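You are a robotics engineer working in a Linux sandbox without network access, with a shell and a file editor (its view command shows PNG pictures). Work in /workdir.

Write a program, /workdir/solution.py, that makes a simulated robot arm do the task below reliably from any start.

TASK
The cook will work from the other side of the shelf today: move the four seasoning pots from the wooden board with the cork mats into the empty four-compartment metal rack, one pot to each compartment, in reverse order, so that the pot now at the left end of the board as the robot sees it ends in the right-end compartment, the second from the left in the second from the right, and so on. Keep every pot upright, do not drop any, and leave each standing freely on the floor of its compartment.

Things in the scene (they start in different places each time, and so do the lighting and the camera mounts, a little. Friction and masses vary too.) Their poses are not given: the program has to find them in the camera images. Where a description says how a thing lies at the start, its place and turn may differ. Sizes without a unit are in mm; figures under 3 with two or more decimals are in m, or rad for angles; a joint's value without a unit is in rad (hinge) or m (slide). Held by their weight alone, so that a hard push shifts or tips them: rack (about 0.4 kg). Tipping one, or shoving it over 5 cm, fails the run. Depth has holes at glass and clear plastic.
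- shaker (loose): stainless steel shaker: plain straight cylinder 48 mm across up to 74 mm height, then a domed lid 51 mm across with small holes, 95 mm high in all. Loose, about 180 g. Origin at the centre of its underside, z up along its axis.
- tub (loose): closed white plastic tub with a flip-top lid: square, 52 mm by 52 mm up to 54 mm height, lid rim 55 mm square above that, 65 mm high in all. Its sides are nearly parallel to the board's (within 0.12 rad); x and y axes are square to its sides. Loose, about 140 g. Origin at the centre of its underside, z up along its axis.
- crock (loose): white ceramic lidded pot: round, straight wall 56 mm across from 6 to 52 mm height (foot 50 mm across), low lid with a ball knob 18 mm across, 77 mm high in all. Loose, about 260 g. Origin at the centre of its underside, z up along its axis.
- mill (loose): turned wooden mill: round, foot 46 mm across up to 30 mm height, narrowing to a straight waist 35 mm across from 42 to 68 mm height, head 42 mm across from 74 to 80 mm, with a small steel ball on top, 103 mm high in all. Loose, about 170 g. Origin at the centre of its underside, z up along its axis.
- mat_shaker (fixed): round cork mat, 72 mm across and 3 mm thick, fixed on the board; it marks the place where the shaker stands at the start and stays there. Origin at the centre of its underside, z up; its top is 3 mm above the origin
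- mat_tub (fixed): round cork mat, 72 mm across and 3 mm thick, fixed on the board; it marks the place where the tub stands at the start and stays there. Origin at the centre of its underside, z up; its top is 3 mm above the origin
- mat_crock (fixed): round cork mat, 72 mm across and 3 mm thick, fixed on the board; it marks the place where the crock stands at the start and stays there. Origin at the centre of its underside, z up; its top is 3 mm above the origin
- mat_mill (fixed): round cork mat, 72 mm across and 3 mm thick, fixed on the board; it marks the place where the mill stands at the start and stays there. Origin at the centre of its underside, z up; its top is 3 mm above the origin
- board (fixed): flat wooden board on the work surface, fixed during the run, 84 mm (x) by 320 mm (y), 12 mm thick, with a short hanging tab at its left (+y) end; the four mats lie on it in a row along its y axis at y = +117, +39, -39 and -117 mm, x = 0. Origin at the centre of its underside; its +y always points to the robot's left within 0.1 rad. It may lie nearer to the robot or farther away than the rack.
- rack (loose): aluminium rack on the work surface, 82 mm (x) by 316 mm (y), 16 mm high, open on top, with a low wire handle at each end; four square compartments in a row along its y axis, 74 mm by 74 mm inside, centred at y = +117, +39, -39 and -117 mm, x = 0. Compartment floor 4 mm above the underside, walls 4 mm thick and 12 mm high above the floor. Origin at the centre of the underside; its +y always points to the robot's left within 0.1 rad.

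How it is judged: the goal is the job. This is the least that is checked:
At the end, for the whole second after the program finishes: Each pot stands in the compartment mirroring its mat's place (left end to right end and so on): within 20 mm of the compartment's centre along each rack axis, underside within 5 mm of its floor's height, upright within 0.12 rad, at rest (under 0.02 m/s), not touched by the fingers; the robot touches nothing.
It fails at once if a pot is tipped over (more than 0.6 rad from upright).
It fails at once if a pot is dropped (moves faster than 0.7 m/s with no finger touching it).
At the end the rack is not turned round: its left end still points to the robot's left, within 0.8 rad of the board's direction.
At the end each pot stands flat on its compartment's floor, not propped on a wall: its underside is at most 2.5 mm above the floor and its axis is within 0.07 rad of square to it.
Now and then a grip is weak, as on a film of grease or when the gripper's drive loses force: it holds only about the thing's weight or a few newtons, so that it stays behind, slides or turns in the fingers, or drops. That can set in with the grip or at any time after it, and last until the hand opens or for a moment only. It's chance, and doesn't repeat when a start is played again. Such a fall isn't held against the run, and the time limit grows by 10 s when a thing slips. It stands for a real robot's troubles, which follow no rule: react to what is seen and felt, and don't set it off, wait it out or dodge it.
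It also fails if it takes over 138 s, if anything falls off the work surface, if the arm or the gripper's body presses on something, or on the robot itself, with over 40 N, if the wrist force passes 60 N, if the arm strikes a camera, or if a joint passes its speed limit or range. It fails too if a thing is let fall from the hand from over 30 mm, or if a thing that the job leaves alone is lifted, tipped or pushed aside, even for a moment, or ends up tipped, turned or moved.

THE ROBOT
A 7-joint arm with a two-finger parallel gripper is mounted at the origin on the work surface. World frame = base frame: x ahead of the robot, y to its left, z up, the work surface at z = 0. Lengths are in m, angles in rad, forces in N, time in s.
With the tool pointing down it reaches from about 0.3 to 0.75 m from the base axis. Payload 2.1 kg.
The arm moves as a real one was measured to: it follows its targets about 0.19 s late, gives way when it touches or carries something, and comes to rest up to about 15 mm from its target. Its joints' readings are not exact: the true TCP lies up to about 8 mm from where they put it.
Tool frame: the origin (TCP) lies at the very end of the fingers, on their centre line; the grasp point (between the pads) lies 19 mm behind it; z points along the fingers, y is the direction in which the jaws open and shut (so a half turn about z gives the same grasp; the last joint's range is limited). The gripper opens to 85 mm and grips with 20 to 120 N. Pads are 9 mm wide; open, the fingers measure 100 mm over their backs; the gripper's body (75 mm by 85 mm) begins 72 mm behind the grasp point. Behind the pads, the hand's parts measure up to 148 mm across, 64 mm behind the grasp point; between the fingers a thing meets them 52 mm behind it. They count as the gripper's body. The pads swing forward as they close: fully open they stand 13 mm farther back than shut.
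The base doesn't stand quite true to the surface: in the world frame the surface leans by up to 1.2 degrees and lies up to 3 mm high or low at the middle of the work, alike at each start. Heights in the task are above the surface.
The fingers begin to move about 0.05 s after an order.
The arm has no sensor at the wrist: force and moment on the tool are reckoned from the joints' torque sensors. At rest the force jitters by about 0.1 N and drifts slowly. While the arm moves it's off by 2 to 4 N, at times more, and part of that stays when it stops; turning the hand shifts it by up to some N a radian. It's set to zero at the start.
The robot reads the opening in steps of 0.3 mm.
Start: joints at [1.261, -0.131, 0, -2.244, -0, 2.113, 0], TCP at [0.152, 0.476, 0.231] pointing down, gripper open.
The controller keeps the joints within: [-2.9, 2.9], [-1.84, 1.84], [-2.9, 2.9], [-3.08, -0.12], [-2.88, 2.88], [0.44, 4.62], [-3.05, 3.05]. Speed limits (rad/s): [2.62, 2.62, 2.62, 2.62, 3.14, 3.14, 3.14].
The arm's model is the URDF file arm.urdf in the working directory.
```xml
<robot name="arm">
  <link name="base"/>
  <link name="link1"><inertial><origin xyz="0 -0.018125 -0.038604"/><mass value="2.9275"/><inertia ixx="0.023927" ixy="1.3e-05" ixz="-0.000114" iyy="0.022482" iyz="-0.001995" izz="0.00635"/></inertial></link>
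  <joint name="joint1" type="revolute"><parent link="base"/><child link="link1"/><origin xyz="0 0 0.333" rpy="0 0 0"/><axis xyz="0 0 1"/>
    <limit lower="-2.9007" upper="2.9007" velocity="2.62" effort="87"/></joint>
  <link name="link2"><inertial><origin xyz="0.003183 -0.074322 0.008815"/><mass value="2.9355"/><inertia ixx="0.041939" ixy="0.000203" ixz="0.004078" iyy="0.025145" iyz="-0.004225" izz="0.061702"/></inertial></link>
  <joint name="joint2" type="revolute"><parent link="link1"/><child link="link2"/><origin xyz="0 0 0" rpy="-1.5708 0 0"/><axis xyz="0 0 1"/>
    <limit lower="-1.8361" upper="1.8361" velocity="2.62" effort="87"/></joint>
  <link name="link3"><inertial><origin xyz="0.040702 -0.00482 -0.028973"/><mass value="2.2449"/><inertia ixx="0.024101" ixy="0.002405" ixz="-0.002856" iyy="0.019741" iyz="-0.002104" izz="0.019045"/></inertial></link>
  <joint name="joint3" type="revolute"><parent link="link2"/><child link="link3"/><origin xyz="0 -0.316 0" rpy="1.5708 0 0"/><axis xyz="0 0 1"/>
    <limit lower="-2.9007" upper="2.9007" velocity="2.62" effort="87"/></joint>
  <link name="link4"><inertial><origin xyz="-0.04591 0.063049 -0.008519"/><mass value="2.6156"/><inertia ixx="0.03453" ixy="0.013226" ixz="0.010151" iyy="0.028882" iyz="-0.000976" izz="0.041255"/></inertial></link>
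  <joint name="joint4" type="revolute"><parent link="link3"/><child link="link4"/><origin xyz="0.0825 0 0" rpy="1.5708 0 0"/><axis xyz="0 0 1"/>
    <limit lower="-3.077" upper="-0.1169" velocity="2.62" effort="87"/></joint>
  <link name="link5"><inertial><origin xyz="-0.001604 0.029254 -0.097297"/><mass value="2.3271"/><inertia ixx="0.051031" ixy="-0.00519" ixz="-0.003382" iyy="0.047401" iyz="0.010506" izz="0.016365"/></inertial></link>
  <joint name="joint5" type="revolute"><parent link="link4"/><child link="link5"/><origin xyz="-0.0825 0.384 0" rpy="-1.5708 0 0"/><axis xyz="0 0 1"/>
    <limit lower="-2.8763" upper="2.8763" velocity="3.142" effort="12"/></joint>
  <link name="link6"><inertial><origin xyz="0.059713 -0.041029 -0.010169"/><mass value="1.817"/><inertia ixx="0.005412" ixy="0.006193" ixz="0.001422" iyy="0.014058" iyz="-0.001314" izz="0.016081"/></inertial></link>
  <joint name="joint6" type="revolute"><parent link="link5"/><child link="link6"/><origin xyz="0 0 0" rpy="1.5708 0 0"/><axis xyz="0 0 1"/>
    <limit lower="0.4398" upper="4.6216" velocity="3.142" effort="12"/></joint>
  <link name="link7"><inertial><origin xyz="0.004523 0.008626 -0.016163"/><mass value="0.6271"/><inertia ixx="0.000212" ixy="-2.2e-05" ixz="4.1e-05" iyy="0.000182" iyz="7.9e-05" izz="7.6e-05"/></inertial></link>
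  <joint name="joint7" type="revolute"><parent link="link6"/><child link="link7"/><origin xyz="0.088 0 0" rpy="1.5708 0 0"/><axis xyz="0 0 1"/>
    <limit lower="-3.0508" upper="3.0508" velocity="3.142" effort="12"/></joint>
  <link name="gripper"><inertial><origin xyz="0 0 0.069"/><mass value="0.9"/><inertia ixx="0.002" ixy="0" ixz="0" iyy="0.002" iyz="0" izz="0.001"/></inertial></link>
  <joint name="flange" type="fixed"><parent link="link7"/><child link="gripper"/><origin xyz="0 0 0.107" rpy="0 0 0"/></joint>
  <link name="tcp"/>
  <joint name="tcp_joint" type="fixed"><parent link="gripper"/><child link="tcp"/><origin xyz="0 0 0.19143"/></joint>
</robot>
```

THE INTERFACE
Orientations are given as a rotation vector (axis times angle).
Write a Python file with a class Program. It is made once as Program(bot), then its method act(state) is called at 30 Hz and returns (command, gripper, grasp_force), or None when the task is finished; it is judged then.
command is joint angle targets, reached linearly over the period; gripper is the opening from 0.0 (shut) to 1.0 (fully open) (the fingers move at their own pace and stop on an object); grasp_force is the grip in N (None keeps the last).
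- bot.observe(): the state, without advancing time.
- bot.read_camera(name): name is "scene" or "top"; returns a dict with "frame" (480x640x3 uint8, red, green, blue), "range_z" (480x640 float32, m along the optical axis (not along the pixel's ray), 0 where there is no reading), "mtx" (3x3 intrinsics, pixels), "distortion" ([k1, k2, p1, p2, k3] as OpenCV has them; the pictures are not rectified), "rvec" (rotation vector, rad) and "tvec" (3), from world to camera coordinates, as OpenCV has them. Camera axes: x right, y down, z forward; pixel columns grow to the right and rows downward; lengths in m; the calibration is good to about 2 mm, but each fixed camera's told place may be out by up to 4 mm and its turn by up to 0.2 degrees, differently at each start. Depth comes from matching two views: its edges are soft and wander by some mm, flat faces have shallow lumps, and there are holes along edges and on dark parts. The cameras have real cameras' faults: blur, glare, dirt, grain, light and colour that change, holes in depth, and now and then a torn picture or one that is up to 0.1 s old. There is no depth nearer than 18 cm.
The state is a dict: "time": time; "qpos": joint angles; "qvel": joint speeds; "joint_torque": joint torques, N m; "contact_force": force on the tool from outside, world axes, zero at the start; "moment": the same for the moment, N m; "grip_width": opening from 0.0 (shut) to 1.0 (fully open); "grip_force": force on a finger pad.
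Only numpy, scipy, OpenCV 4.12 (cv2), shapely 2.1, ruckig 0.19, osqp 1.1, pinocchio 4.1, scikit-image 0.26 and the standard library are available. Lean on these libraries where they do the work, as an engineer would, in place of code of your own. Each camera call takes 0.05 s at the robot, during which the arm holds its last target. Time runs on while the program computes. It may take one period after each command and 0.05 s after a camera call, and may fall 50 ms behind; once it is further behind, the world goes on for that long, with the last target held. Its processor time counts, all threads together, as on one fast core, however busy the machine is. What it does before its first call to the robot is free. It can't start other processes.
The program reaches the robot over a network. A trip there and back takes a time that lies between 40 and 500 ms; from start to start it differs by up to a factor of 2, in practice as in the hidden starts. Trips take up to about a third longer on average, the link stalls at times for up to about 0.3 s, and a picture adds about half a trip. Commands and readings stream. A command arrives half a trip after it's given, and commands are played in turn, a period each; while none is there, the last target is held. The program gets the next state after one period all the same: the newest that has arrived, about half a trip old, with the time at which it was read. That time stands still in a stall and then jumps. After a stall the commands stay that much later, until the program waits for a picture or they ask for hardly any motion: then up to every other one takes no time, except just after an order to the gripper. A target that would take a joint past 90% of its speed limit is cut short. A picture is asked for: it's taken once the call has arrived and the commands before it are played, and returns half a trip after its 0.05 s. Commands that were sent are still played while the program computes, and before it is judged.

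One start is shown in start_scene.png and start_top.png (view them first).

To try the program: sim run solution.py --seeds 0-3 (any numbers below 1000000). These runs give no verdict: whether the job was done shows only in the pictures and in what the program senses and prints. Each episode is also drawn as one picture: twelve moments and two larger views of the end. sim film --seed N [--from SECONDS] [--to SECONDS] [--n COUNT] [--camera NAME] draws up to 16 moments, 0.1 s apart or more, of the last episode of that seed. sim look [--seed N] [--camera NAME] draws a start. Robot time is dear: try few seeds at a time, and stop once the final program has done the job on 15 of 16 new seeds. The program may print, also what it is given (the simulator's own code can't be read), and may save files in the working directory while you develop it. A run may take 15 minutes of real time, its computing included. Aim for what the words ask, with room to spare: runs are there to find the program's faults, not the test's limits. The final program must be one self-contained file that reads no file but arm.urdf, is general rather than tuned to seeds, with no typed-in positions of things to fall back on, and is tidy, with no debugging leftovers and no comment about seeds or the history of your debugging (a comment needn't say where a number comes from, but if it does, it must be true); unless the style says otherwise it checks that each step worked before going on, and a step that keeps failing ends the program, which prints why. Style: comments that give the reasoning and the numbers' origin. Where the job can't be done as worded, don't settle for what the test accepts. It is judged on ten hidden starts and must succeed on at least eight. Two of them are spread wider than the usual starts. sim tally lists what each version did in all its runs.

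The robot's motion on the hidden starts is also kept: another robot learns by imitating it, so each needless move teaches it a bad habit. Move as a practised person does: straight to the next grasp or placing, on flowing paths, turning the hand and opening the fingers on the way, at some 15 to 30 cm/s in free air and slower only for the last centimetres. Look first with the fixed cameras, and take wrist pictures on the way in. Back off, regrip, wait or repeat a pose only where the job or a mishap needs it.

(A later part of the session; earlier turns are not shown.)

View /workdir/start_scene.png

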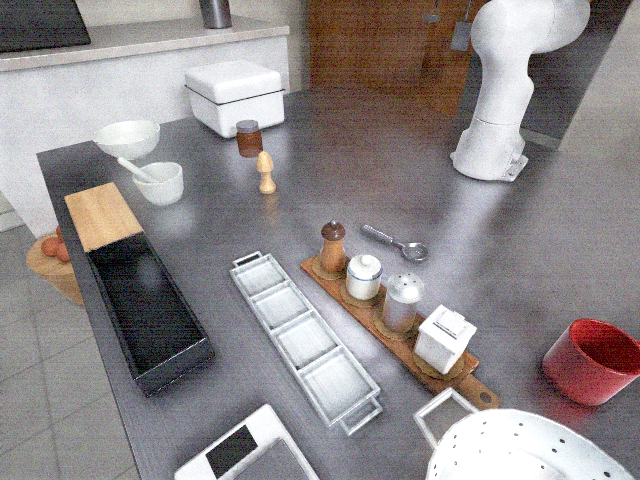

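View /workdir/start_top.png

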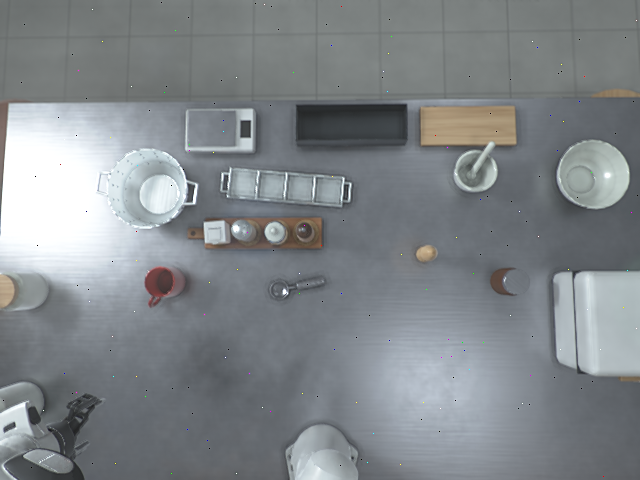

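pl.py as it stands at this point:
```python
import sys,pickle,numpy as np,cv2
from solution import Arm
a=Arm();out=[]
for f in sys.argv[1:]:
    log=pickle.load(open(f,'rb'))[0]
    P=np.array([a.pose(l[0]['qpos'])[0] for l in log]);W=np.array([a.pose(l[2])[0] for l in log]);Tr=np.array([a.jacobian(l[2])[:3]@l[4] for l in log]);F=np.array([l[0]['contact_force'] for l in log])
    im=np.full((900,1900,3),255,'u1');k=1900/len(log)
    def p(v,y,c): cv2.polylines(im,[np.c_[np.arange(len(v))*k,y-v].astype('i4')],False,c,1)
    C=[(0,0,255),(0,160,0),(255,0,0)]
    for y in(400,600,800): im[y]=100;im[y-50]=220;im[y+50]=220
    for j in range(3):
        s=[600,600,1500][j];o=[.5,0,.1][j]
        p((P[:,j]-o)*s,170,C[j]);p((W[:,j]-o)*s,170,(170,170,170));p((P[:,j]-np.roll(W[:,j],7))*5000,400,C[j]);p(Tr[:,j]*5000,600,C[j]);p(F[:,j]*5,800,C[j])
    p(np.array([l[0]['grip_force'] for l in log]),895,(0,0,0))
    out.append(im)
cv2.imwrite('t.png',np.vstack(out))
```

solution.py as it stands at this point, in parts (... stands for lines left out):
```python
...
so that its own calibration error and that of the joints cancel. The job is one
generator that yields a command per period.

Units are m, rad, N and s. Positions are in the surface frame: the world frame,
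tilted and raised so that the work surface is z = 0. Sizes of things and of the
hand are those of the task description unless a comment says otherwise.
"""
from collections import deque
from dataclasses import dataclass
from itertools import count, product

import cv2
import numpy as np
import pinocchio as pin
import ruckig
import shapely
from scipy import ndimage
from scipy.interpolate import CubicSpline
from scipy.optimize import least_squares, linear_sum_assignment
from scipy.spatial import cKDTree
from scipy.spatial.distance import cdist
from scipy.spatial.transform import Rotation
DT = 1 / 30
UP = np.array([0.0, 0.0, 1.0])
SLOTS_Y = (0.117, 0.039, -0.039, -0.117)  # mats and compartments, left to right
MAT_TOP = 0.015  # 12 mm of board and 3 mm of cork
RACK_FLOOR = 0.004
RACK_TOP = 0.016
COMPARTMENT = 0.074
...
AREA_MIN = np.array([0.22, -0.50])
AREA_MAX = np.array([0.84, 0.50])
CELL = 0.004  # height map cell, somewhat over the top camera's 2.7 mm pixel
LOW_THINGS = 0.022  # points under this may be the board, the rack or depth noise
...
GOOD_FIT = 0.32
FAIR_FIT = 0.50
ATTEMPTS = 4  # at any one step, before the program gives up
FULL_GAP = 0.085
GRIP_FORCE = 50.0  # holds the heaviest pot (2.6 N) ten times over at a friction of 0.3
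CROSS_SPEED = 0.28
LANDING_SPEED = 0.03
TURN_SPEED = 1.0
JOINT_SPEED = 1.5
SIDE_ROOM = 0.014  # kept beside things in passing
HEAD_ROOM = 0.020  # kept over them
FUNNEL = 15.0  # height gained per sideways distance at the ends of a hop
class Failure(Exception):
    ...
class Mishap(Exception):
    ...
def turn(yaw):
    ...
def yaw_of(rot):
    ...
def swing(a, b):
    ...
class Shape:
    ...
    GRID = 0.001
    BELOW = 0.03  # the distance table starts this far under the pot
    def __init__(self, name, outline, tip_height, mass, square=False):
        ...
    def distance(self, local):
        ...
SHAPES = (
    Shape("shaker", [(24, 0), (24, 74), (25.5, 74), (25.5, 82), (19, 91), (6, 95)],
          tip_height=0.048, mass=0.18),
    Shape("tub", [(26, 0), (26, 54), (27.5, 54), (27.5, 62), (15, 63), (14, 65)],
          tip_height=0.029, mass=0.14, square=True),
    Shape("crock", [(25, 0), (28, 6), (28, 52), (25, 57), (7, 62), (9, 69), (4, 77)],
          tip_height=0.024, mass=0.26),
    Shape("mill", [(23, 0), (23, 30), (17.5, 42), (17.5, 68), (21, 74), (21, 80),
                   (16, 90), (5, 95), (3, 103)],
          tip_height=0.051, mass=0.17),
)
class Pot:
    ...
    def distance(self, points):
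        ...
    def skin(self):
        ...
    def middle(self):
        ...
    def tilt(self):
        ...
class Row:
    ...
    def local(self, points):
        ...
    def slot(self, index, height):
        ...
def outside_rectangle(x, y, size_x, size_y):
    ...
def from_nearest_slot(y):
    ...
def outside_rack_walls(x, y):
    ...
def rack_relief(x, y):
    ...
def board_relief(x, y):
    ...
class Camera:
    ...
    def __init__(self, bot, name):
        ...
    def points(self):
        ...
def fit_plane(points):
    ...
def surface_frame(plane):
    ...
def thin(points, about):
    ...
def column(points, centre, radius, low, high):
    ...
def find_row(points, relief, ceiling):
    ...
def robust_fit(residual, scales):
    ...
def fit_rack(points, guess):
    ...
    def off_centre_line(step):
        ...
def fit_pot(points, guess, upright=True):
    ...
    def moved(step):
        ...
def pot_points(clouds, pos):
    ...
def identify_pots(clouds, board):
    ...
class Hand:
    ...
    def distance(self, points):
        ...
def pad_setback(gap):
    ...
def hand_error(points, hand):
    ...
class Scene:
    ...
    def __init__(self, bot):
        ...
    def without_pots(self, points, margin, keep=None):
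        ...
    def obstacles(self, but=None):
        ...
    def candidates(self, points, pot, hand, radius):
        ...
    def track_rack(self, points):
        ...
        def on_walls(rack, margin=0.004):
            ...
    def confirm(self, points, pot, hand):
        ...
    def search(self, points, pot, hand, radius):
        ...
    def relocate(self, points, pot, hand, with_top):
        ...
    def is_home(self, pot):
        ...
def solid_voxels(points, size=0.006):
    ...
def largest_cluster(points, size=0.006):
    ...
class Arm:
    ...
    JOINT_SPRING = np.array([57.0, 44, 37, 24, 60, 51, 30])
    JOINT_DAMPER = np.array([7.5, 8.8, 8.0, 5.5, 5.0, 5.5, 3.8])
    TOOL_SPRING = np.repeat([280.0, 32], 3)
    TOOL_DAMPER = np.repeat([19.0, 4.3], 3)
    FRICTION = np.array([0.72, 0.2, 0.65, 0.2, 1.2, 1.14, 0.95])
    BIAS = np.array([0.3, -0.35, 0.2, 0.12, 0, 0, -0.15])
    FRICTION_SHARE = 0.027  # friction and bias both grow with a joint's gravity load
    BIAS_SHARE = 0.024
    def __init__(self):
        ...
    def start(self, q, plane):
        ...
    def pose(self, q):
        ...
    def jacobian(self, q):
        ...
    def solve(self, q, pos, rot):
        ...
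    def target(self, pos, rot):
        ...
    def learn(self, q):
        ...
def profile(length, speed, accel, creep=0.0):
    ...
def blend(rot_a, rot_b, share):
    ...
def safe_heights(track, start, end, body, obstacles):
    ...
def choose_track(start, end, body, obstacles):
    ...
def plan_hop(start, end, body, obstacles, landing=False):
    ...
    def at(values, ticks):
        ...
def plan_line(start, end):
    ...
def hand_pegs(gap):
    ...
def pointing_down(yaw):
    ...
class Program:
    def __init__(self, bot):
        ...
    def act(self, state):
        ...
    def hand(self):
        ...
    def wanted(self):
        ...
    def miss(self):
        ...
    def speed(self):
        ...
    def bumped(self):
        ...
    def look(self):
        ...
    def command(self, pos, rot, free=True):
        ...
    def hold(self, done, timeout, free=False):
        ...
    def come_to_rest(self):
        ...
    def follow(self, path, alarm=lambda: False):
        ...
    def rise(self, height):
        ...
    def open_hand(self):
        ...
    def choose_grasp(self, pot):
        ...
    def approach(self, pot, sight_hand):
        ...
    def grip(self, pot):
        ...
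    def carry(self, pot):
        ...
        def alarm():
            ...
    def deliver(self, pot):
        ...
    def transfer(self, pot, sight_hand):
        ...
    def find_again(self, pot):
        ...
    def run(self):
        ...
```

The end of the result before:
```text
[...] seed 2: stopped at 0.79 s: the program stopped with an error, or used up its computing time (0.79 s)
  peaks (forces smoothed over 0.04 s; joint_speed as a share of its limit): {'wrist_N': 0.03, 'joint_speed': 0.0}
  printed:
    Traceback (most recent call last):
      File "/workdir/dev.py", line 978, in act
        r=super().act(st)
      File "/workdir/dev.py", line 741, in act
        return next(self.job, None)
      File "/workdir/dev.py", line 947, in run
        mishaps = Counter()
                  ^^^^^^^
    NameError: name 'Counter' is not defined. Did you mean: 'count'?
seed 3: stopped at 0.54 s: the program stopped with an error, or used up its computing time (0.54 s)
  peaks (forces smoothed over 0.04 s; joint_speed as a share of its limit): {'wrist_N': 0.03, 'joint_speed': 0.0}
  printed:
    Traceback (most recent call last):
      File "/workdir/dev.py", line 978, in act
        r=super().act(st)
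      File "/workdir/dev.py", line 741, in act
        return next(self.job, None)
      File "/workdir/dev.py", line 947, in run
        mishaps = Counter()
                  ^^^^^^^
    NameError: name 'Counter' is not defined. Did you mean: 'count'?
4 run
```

```bash
cd /workdir; sed -i 's/from collections import deque/from collections import Counter, deque/' solution.py; cat solution.py logtail.py > dev.py; sim run dev.py --seeds 1-3; python3 pl.py $(ls data/log_* | head -2)
```

View /workdir/t.png

```text
seed 1: ran (35.56 s, 0.33 s of it while the program computed)
  peaks (forces smoothed over 0.04 s; joint_speed as a share of its limit): {'wrist_N': 7.46, 'joint_speed': 0.41}
  printed:
       hand [-2.6 -0.3  0. ] miss [-0.  -2.5 -1.1] t 3.9333
       hand [ 0.  -0.3 -0. ] miss [ 1.4 -1.   0.7] t 5.475
    shaker grip 0.0487 52 [ 1.3 -1.4 44. ]
       confirm shaker 463 0.07 0.9 [-1.8  0.   0. ] loose 0.6 0.01
       hand [-0.5 -0.4 -0. ] miss [ 0.6 -0.2  2.2] t 8.2833
       confirm shaker 707 0.13 0.95 [0.3 0.  0. ] loose 0.6 0.02
       DOWN shaker [ 0.9 -0.1 -0.8] 0.001 [2.7 1.3 1.5]
       hand [0.3 0.2 0. ] miss [ 0.6 -0.3 -0.2] t 11.2333
    crock grip 0.0537 56 [ 0.1 -1.  18.1]
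       confirm crock 555 0.11 0.78 [-1.1 -0.1  0. ] loose 0.9 0.03
       hand [-0.4 -0.8  0. ] miss [-0.6 -1.4  1.9] t 13.75
       confirm crock 543 0.17 0.8 [-1.8 -1.4  0. ] loose 1.3 0.07
       DOWN crock [-2.4 -2.8 -1.1] 0.003 [ 2.3  2.7 -0.1]
       hand [0.9 1.3 0. ] miss [ 0.2 -1.3 -1.2] t 16.6083
    mill grip 0.0397 50 [-0.  -1.1 46. ]
       confirm mill 512 0.1 0.91 [-1.  -0.3  0. ] loose -0.4 0.02
       hand [-0.4 -1.7 -0. ] miss [-0.4  0.1  1.6] t 19.2083
       confirm mill 681 0.14 0.71 [-0.1 -3.5  0. ] loose 2.1 0.0
       DOWN mill [-0.4 -3.6 -1.3] 0.003 [ 1.9 -0.5  0.5]
       hand [-0.3  1.9  0. ] miss [ 0.3 -2.4 -1. ] t 22.4
    tub grip 0.0531 53 [ 0.5  0.1 22.5]
       confirm tub 565 0.14 0.91 [-2.1 -0.4  0. ] loose -0.4 0.04
       ALARM 23.025 0.05453834894613583 4.671959280967712
       hand [0.3 0.2 0. ] miss [ 2.2 -2.3  6.1] t 23.225
       confirm tub 571 0.66 0.18 [1.  0.2 0. ] loose -14.2 0.06
       DOWN tub [ 206.3 -282.7   10. ] 0.059 [1.3 4.8 0.8]
    The tub is not down in its compartment yet; placing it again.
       ALARM 24.425 0.0 0.0
       hand [-0.  -1.3  0. ] miss [-1.9  2.9 -0.5] t 24.6167
    Mishap with the tub: it slipped out of the fingers.
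       hand [ 0.3  1.2 -0. ] miss [ 1.9  1.9 -0.5] t 26.15
       search tub 319 0.1 [ 0.6443 -0.0287  0.014 ] [-0.02  0.    1.  ]
       hand [-1.1  0.  -0. ] miss [ 0.1 -2.4 -1.7] t 29.2417
    tub grip 0.0531 53 [ 1.8  1.7 21.8]
       confirm tub 501 0.1 0.93 [-1.6 -0.5  0. ] loose 0.5 0.02
       hand [ 1.  -2.5  0. ] miss [-2.3  0.3  0.9] t 32.3083
       confirm tub 421 0.27 0.55 [-0.3 -3.5  0. ] loose 2.4 0.02
       DOWN tub [-2.4 -3.3 -2. ] 0.003 [ 1.6  1.9 -0.3]
       hand [0.1 0.8 0. ] miss [2.4 2.1 1.8] t 33.8667
       confirm shaker 432 0.11 0.84 [0.6 0.1 0. ] loose 1.1 0.02
       confirm crock 403 0.15 0.73 [ 0.6 -0.8  0. ] loose 1.2 0.05
       confirm mill 479 0.1 0.94 [0.1 0.  0. ] loose 0.2 0.03
       confirm tub 498 0.19 0.63 [-0.5 -0.6  0. ] loose 1.5 0.02
    All four pots stand in the rack, in reverse order.
    data/log_1799218810294404461.pkl
seed 2: ran (28.86 s, 0.22 s of it while the program computed)
  peaks (forces smoothed over 0.04 s; joint_speed as a share of its limit): {'wrist_N': 7.67, 'joint_speed': 0.47}
  printed:
       hand [-5.5  0.1 -0. ] miss [ 1.1 -1.7 -0.5] t 4.0417
       hand [-0.3  0.3 -0. ] miss [ 1.4 -1.4  0.6] t 5.7417
    tub grip 0.0531 53 [ 0.9 -1.4 24.1]
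       confirm tub 522 0.16 0.96 [-2.5  0.6  0. ] loose -0.2 0.03
       hand [1.  1.3 0. ] miss [ 0.8 -0.6  4.5] t 8.4917
       confirm tub 427 0.23 0.5 [2.1 2.4 0. ] loose -2.4 0.05
       DOWN tub [ 3.4  3.6 -0.8] 0.053 [0.1 0.3 2.4]
       hand [-1.1 -1.5  0. ] miss [-1.8  0.8 -2.3] t 11.5417
    shaker grip 0.0487 52 [ 1.2  2.8 41.1]
       confirm shaker 439 0.13 0.79 [-1.3 -0.1  0. ] loose 1.2 0.02
       hand [ 0.8  0.4 -0. ] miss [ 0.8 -0.4  4.2] t 13.9083
       confirm shaker 532 0.13 0.79 [1.2 1.7 0. ] loose -1.2 0.02
       DOWN shaker [2.  1.3 1.2] 0.001 [ 0.  -0.   0.9]
       hand [-0.2 -0.1  0. ] miss [-2.1  0.1 -2.9] t 16.5667
    mill grip 0.0397 50 [ 0.1  2.5 44.3]
       confirm mill 653 0.17 0.98 [-0.4 -0.3  0. ] loose -0.3 0.01
       hand [ 0.4  0.4 -0. ] miss [1.2 1.5 3.7] t 19.2917
       confirm mill 480 0.15 0.8 [-0.8  0.6  0. ] loose -1.7 0.01
       DOWN mill [0.2 2.  0.7] 0.001 [-0.5  1.2  1.1]
       hand [-0.1 -0.9 -0. ] miss [-0.5 -0.4 -1.4] t 22.2917
    crock grip 0.0537 55 [ 1.3  0.5 17. ]
       confirm crock 573 0.15 0.96 [-1.6 -1.5  0. ] loose 0.6 0.01
       hand [0.5 0.7 0. ] miss [ 2.6 -2.2  3.5] t 25.475
       confirm crock 547 0.1 0.97 [-0.6 -0.9  0. ] loose 0.2 0.01
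       DOWN crock [ 2.  -3.   0.5] 0.003 [-0.  -0.1 -1.3]
       hand [-0.2 -0.1 -0. ] miss [ 0.1 -0.3 -0.6] t 27.1417
       confirm tub 340 0.13 0.82 [-0.1 -0.7  0. ] loose 0.6 0.01
       confirm mill 476 0.09 0.9 [ 0.9 -0.5  0. ] loose -0.7 0.05
       confirm crock 429 0.09 0.97 [-0.6 -0.   0. ] loose 0.0 0.02
    All four pots stand in the rack, in reverse order.
    data/log_1799218791543364759.pkl
seed 3: ran (27.27 s, 0.21 s of it while the program computed)
  peaks (forces smoothed over 0.04 s; joint_speed as a share of its limit): {'wrist_N': 9.3, 'joint_speed': 0.37}
  printed:
       hand [-2.   1.7  0. ] miss [ 0.7 -1.2 -0.1] t 4.0667
       hand [-0.6  0.3 -0. ] miss [ 1.1 -0.6  0.8] t 5.375
    tub grip 0.0531 53 [ 0.3 -0.6 24.3]
       confirm tub 505 0.14 0.9 [-2.2  0.2  0. ] loose -0.4 0.05
       hand [1.3 0.6 0. ] miss [ 0.5 -0.3  2. ] t 8.25
       confirm tub 460 0.15 0.95 [2.5 0.5 0. ] loose -0.6 0.03
       DOWN tub [ 3.   0.2 -0.9] 0.001 [-1.3 -0.5  0. ]
       hand [-1.2  0.1 -0. ] miss [-0.1  0.7 -0.7] t 10.9917
    mill grip 0.0394 50 [-0.7  1.3 46.5]
       confirm mill 736 0.14 0.82 [ 1.1 -0.7  0. ] loose -0.2 0.04
       hand [ 0.3 -1.1  0. ] miss [-0.6  0.2  2.2] t 13.3083
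       confirm mill 454 0.16 0.91 [ 0.8 -0.3  0. ] loose 0.7 0.03
       DOWN mill [ 0.1 -0.  -0.9] 0.003 [-2.1  0.2 -0.9]
       hand [-0.7  2.  -0. ] miss [-0.1 -0.1 -0.7] t 16.225
    shaker grip 0.0484 52 [-1.8  0.7 42.6]
       confirm shaker 737 0.13 0.98 [ 0.6 -0.2  0. ] loose -0.2 0.02
       hand [ 0.4 -1.4  0. ] miss [-0.1  1.   2.1] t 18.575
       confirm shaker 601 0.16 0.76 [-0.2 -2.7  0. ] loose 1.8 0.03
       DOWN shaker [-0.3 -1.7 -0.9] 0.0 [ 1.3 -2.8 -0.8]
       hand [1.4 0.8 0. ] miss [-0.1 -2.1  0. ] t 21.4167
    crock grip 0.0537 56 [ 1.3 -1.3 18.4]
       confirm crock 603 0.17 0.8 [-1.6 -2.   0. ] loose 1.1 0.06
       hand [-1.1 -2.5  0. ] miss [-1.   0.8  2.3] t 24.2
       confirm crock 549 0.18 0.7 [-1.3 -3.5  0. ] loose 1.9 0.02
       DOWN crock [-2.2 -2.7 -0.7] 0.001 [-1.8 -0.4 -1.8]
       hand [-0.3  0.9 -0. ] miss [3.  1.1 2. ] t 25.6833
       confirm tub 465 0.26 0.78 [-0.7  0.7  0. ] loose -1.9 0.06
       confirm mill 493 0.18 0.89 [0.2 0.4 0. ] loose -0.2 0.03
       confirm shaker 430 0.14 0.91 [0.8 0.3 0. ] loose 0.4 0.03
       confirm crock 645 0.14 0.7 [-1.1 -0.7  0. ] loose 1.5 0.01
    All four pots stand in the rack, in reverse order.
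    data/log_1799218792886064520.pkl
seed 1 drawn, picture: /workdir/pics/film_24_1.png
seed 2 drawn, picture: /workdir/pics/film_24_2.png
seed 3 drawn, picture: /workdir/pics/film_24_3.png
3 run
```

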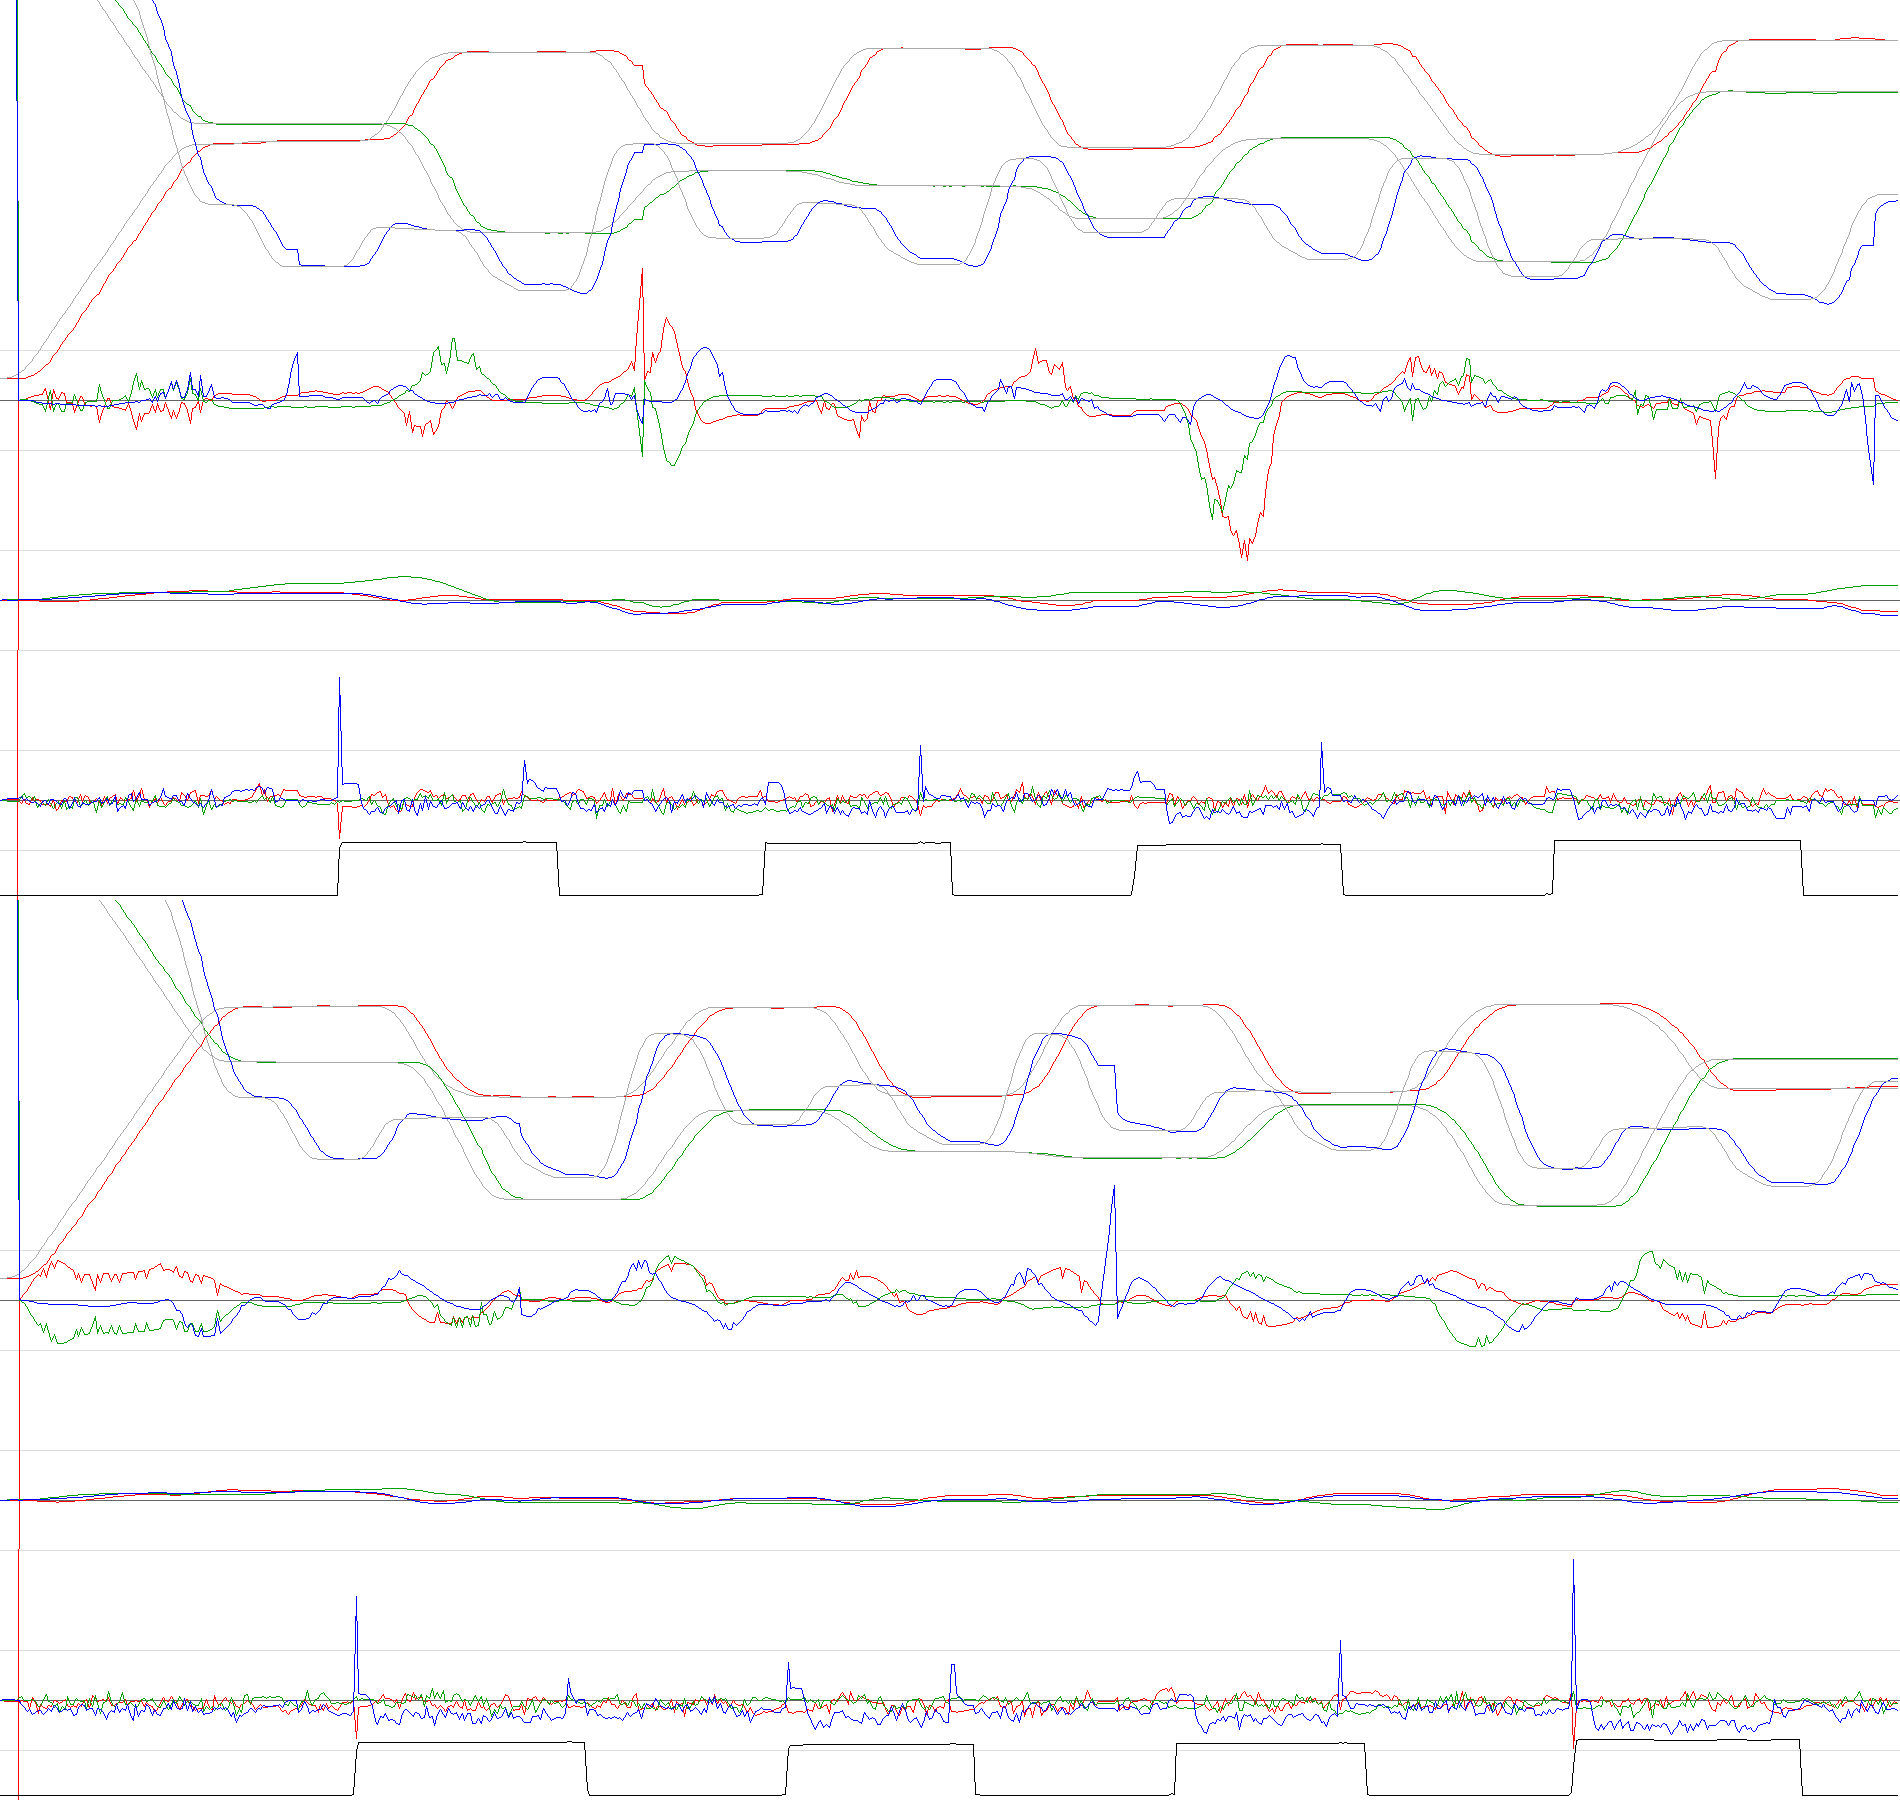

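```bash
cd /workdir; cat > sp.py <<'E'
import sys,pickle,numpy as np,cv2
from solution import Arm
a=Arm();out=[]
for f in sys.argv[1:]:
    log=pickle.load(open(f,'rb'))[0];t=np.array([l[0]['time'] for l in log])
    P=np.array([a.pose(l[0]['qpos'])[0] for l in log]);V=np.array([np.linalg.norm(a.jacobian(l[0]['qpos'])[:3]@l[0]['qvel']) for l in log])
    im=np.full((560,1900,3),255,'u1')
    def p(x,y,c): cv2.polylines(im,[np.c_[x,y].astype('i4')],False,c,1)
    im[200]=0;im[50:200:50]=200
    p(t/t[-1]*1900,200-V*500,(255,0,0));p(t/t[-1]*1900,200-np.array([l[0]['grip_width'] for l in log])*180,(0,0,255))
    p((P[:,0]-.3)*2000,560-P[:,2]*2000,(0,0,0));p(1500-P[:,1]*2000,560-P[:,2]*2000,(0,120,0))
    out.append(im)
cv2.imwrite('s.png',np.vstack(out))
E
python3 sp.py data/log_*; mv data/log_* old
cat > inject.py <<'E'

_Q=Program
class Program(_Q):
    n=0;done=0;rng=np.random.default_rng();at=None
    def act(s,st):
        r=super().act(st)
        if r is None: return r
        if s.arm.load>0:
            if s.at is None: s.at={}
            k=s.at.setdefault(s.arm.load,int(s.rng.integers(18,42)));s.n+=1
            if k<=s.n<k+3:
                if s.n==k: print('INJECT',st['time'])
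                if s.n==k+2: s.at[s.arm.load]=9999
                return r[0],1.0,r[2]
        else: s.n=0
        return r
E
grep -v "print('   hand'" solution.py | cat - logtail.py inject.py > devi.py; sim run devi.py --seeds 4-7 | grep -v confirm
```

View /workdir/s.png

```text
seed 4: ran (10.99 s, 0.34 s of it while the program computed)
  peaks (forces smoothed over 0.04 s; joint_speed as a share of its limit): {'wrist_N': 3.76, 'joint_speed': 0.26}
  printed:
    mill grip 0.0394 50 [ 1.4 -1.  48. ]
    INJECT 7.0417
       ALARM 7.675 0.0002796838407494145 0.0
       RACK 0.74 0.78 [-0.0007 -0.0035 -0.0013]
    Mishap with the mill: it slipped out of the fingers.
       search mill 352 0.1 [0.6557 0.0007 0.0426] [ 0.2   0.95 -0.24]
    Stopped: the mill lies on its side.
    data/log_1799218922610280926.pkl
seed 5: ran (32.65 s, 0.28 s of it while the program computed)
  peaks (forces smoothed over 0.04 s; joint_speed as a share of its limit): {'wrist_N': 10.15, 'joint_speed': 0.47}
  printed:
    crock grip 0.054 56 [ 1.9  0.2 19.8]
    INJECT 6.8833
       ALARM 7.4417 0.05034309133489461 52.852953954425175
       RACK 0.7 0.74 [-0.0002 -0.0038 -0.0088]
       DOWN crock [25.5 64.9 12.4] 0.345 [ 0.8 -0.5 -2. ]
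    The crock is not down in its compartment yet; placing it again.
       DOWN crock [-3.   0.5  1.3] 0.006 [ 1.9 -0.5  5.9]
    mill grip 0.0394 50 [ 2.3  2.7 49.2]
    INJECT 13.7833
       ALARM 14.35 0.03524016393442623 49.27547127997968
       DOWN mill [21.9  6.   7.2] 0.232 [ 0.8 -1.3 -2.3]
    The mill is not down in its compartment yet; placing it again.
       DOWN mill [-0.7  0.9 -1.1] 0.002 [ 1.4 -2.3  2.8]
    shaker grip 0.0489 52 [ 0.4 -1.4 45.2]
    INJECT 20.0417
       ALARM 20.675 0.04726656908665106 52.55342793330783
       DOWN shaker [  9.3 -10.4   9.5] 0.029 [ 0.4 -2.7 -0.1]
    The shaker is not down in its compartment yet; placing it again.
       DOWN shaker [ 0.9 -1.2  1.1] 0.002 [ 0.5 -0.7  2.6]
    tub grip 0.0534 52 [-0.3 -1.7 23.7]
    INJECT 26.2333
       ALARM 26.8917 0.053419613583138174 50.766143491798914
       DOWN tub [166.8 -90.8   9.6] 0.05 [ 0.6 -0.6 -0.7]
    The tub is not down in its compartment yet; placing it again.
       DOWN tub [-0.4 -3.3 -1.7] 0.004 [-0.3 -1.7  2. ]
    All four pots stand in the rack, in reverse order.
    data/log_1799218954875987784.pkl
seed 6: ran (10.17 s, 0.37 s of it while the program computed)
  peaks (forces smoothed over 0.04 s; joint_speed as a share of its limit): {'wrist_N': 4.77, 'joint_speed': 0.35}
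  printed:
    shaker grip 0.0484 52 [ 1.7 -2.2 43.8]
    INJECT 6.2
       ALARM 6.8333 0.006432728337236534 0.0
    Mishap with the shaker: it slipped out of the fingers.
       search shaker 308 0.09 [0.5875 0.1969 0.0218] [ 0.94 -0.25  0.24]
    Stopped: the shaker lies on its side.
    data/log_1799218918869300940.pkl
seed 7: ran (48.15 s, 0.69 s of it while the program computed)
  peaks (forces smoothed over 0.04 s; joint_speed as a share of its limit): {'wrist_N': 10.1, 'joint_speed': 0.39}
  printed:
    shaker grip 0.0487 52 [ 1.6 -1.1 43.9]
    INJECT 6.3833
       ALARM 7.025 0.04698688524590164 52.02411770478648
       RACK 0.48 0.8 [ 0.0029 -0.0321 -0.042 ]
       DOWN shaker [10.9 72.   9.9] 0.286 [-0.8  0.1 -1.3]
    The shaker is not down in its compartment yet; placing it again.
       DOWN shaker [-1.4  0.9  1. ] 0.002 [-0.5  2.5  0.8]
    mill grip 0.0394 50 [ 3.6 -0.1 48.6]
    INJECT 13.1667
       ALARM 14.0333 0.0 0.0
       RACK 0.73 0.8 [-0.0023  0.      0.0154]
    Mishap with the mill: it slipped out of the fingers.
       search mill 381 0.09 [ 0.5103  0.1856 -0.0007] [ 0.01 -0.02  1.  ]
    mill grip 0.0397 51 [-1.7  0.5 45.6]
       DOWN mill [ 0.   1.  -1.1] 0.002 [-0.8  2.   0. ]
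    tub grip 0.0531 53 [ 0.5  0.1 22.6]
    INJECT 22.7917
       ALARM 23.525 0.007551463700234192 2.3834623629954876
       RACK 0.33 0.63 [-0.0356 -0.0034  0.1276]
    Mishap with the tub: it slipped out of the fingers.
       search tub 310 0.09 [ 4.620e-01  1.357e-01 -3.000e-04] [0.01 0.   1.  ]
    shaker grip 0.0473 51 [-0.9  2.1 42.1]
       DOWN shaker [1.  0.5 0.8] 0.004 [-2.   2.5  0.4]
       RACK 0.69 0.74 [ 0.0049 -0.0022  0.0196]
    mill grip 0.0313 41 [-1.6  0.5 45.2]
       search mill 351 0.27 [0.409  0.0444 0.0051] [0.12 0.02 0.99]
       DOWN mill [-4.2  0.5  1.1] 0.122 [-1.2  0.4  0.5]
       RACK 0.71 0.76 [-0.002  -0.0008  0.0067]
    tub grip 0.0534 52 [-0.9 -0.6 22.5]
       DOWN tub [-0.5 -2.3 -0.6] 0.002 [ 0.3 -0.4  1.1]
    crock grip 0.0537 56 [ 0.3 -0.1 18.2]
    INJECT 41.5917
       ALARM 42.2917 0.012865456674473068 49.599143790503604
       RACK 0.4 0.64 [-0.0119 -0.0034  0.1211]
       search crock 319 0.12 [0.4283 0.1903 0.0007] [-0.04  0.03  1.  ]
       DOWN crock [71.5  0.8 -3.3] 0.05 [-1.   0.   2.9]
    The crock is not down in its compartment yet; placing it again.
       DOWN crock [ 1.8 -0.2  0.8] 0.001 [-2.7  0.   0.6]
    All four pots stand in the rack, in reverse order.
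    data/log_1799218969146466561.pkl
seed 4 drawn, picture: /workdir/pics/film_28_4.png
seed 5 drawn, picture: /workdir/pics/film_28_5.png
seed 6 drawn, picture: /workdir/pics/film_28_6.png
seed 7 drawn, picture: /workdir/pics/film_28_7.png
4 run
```

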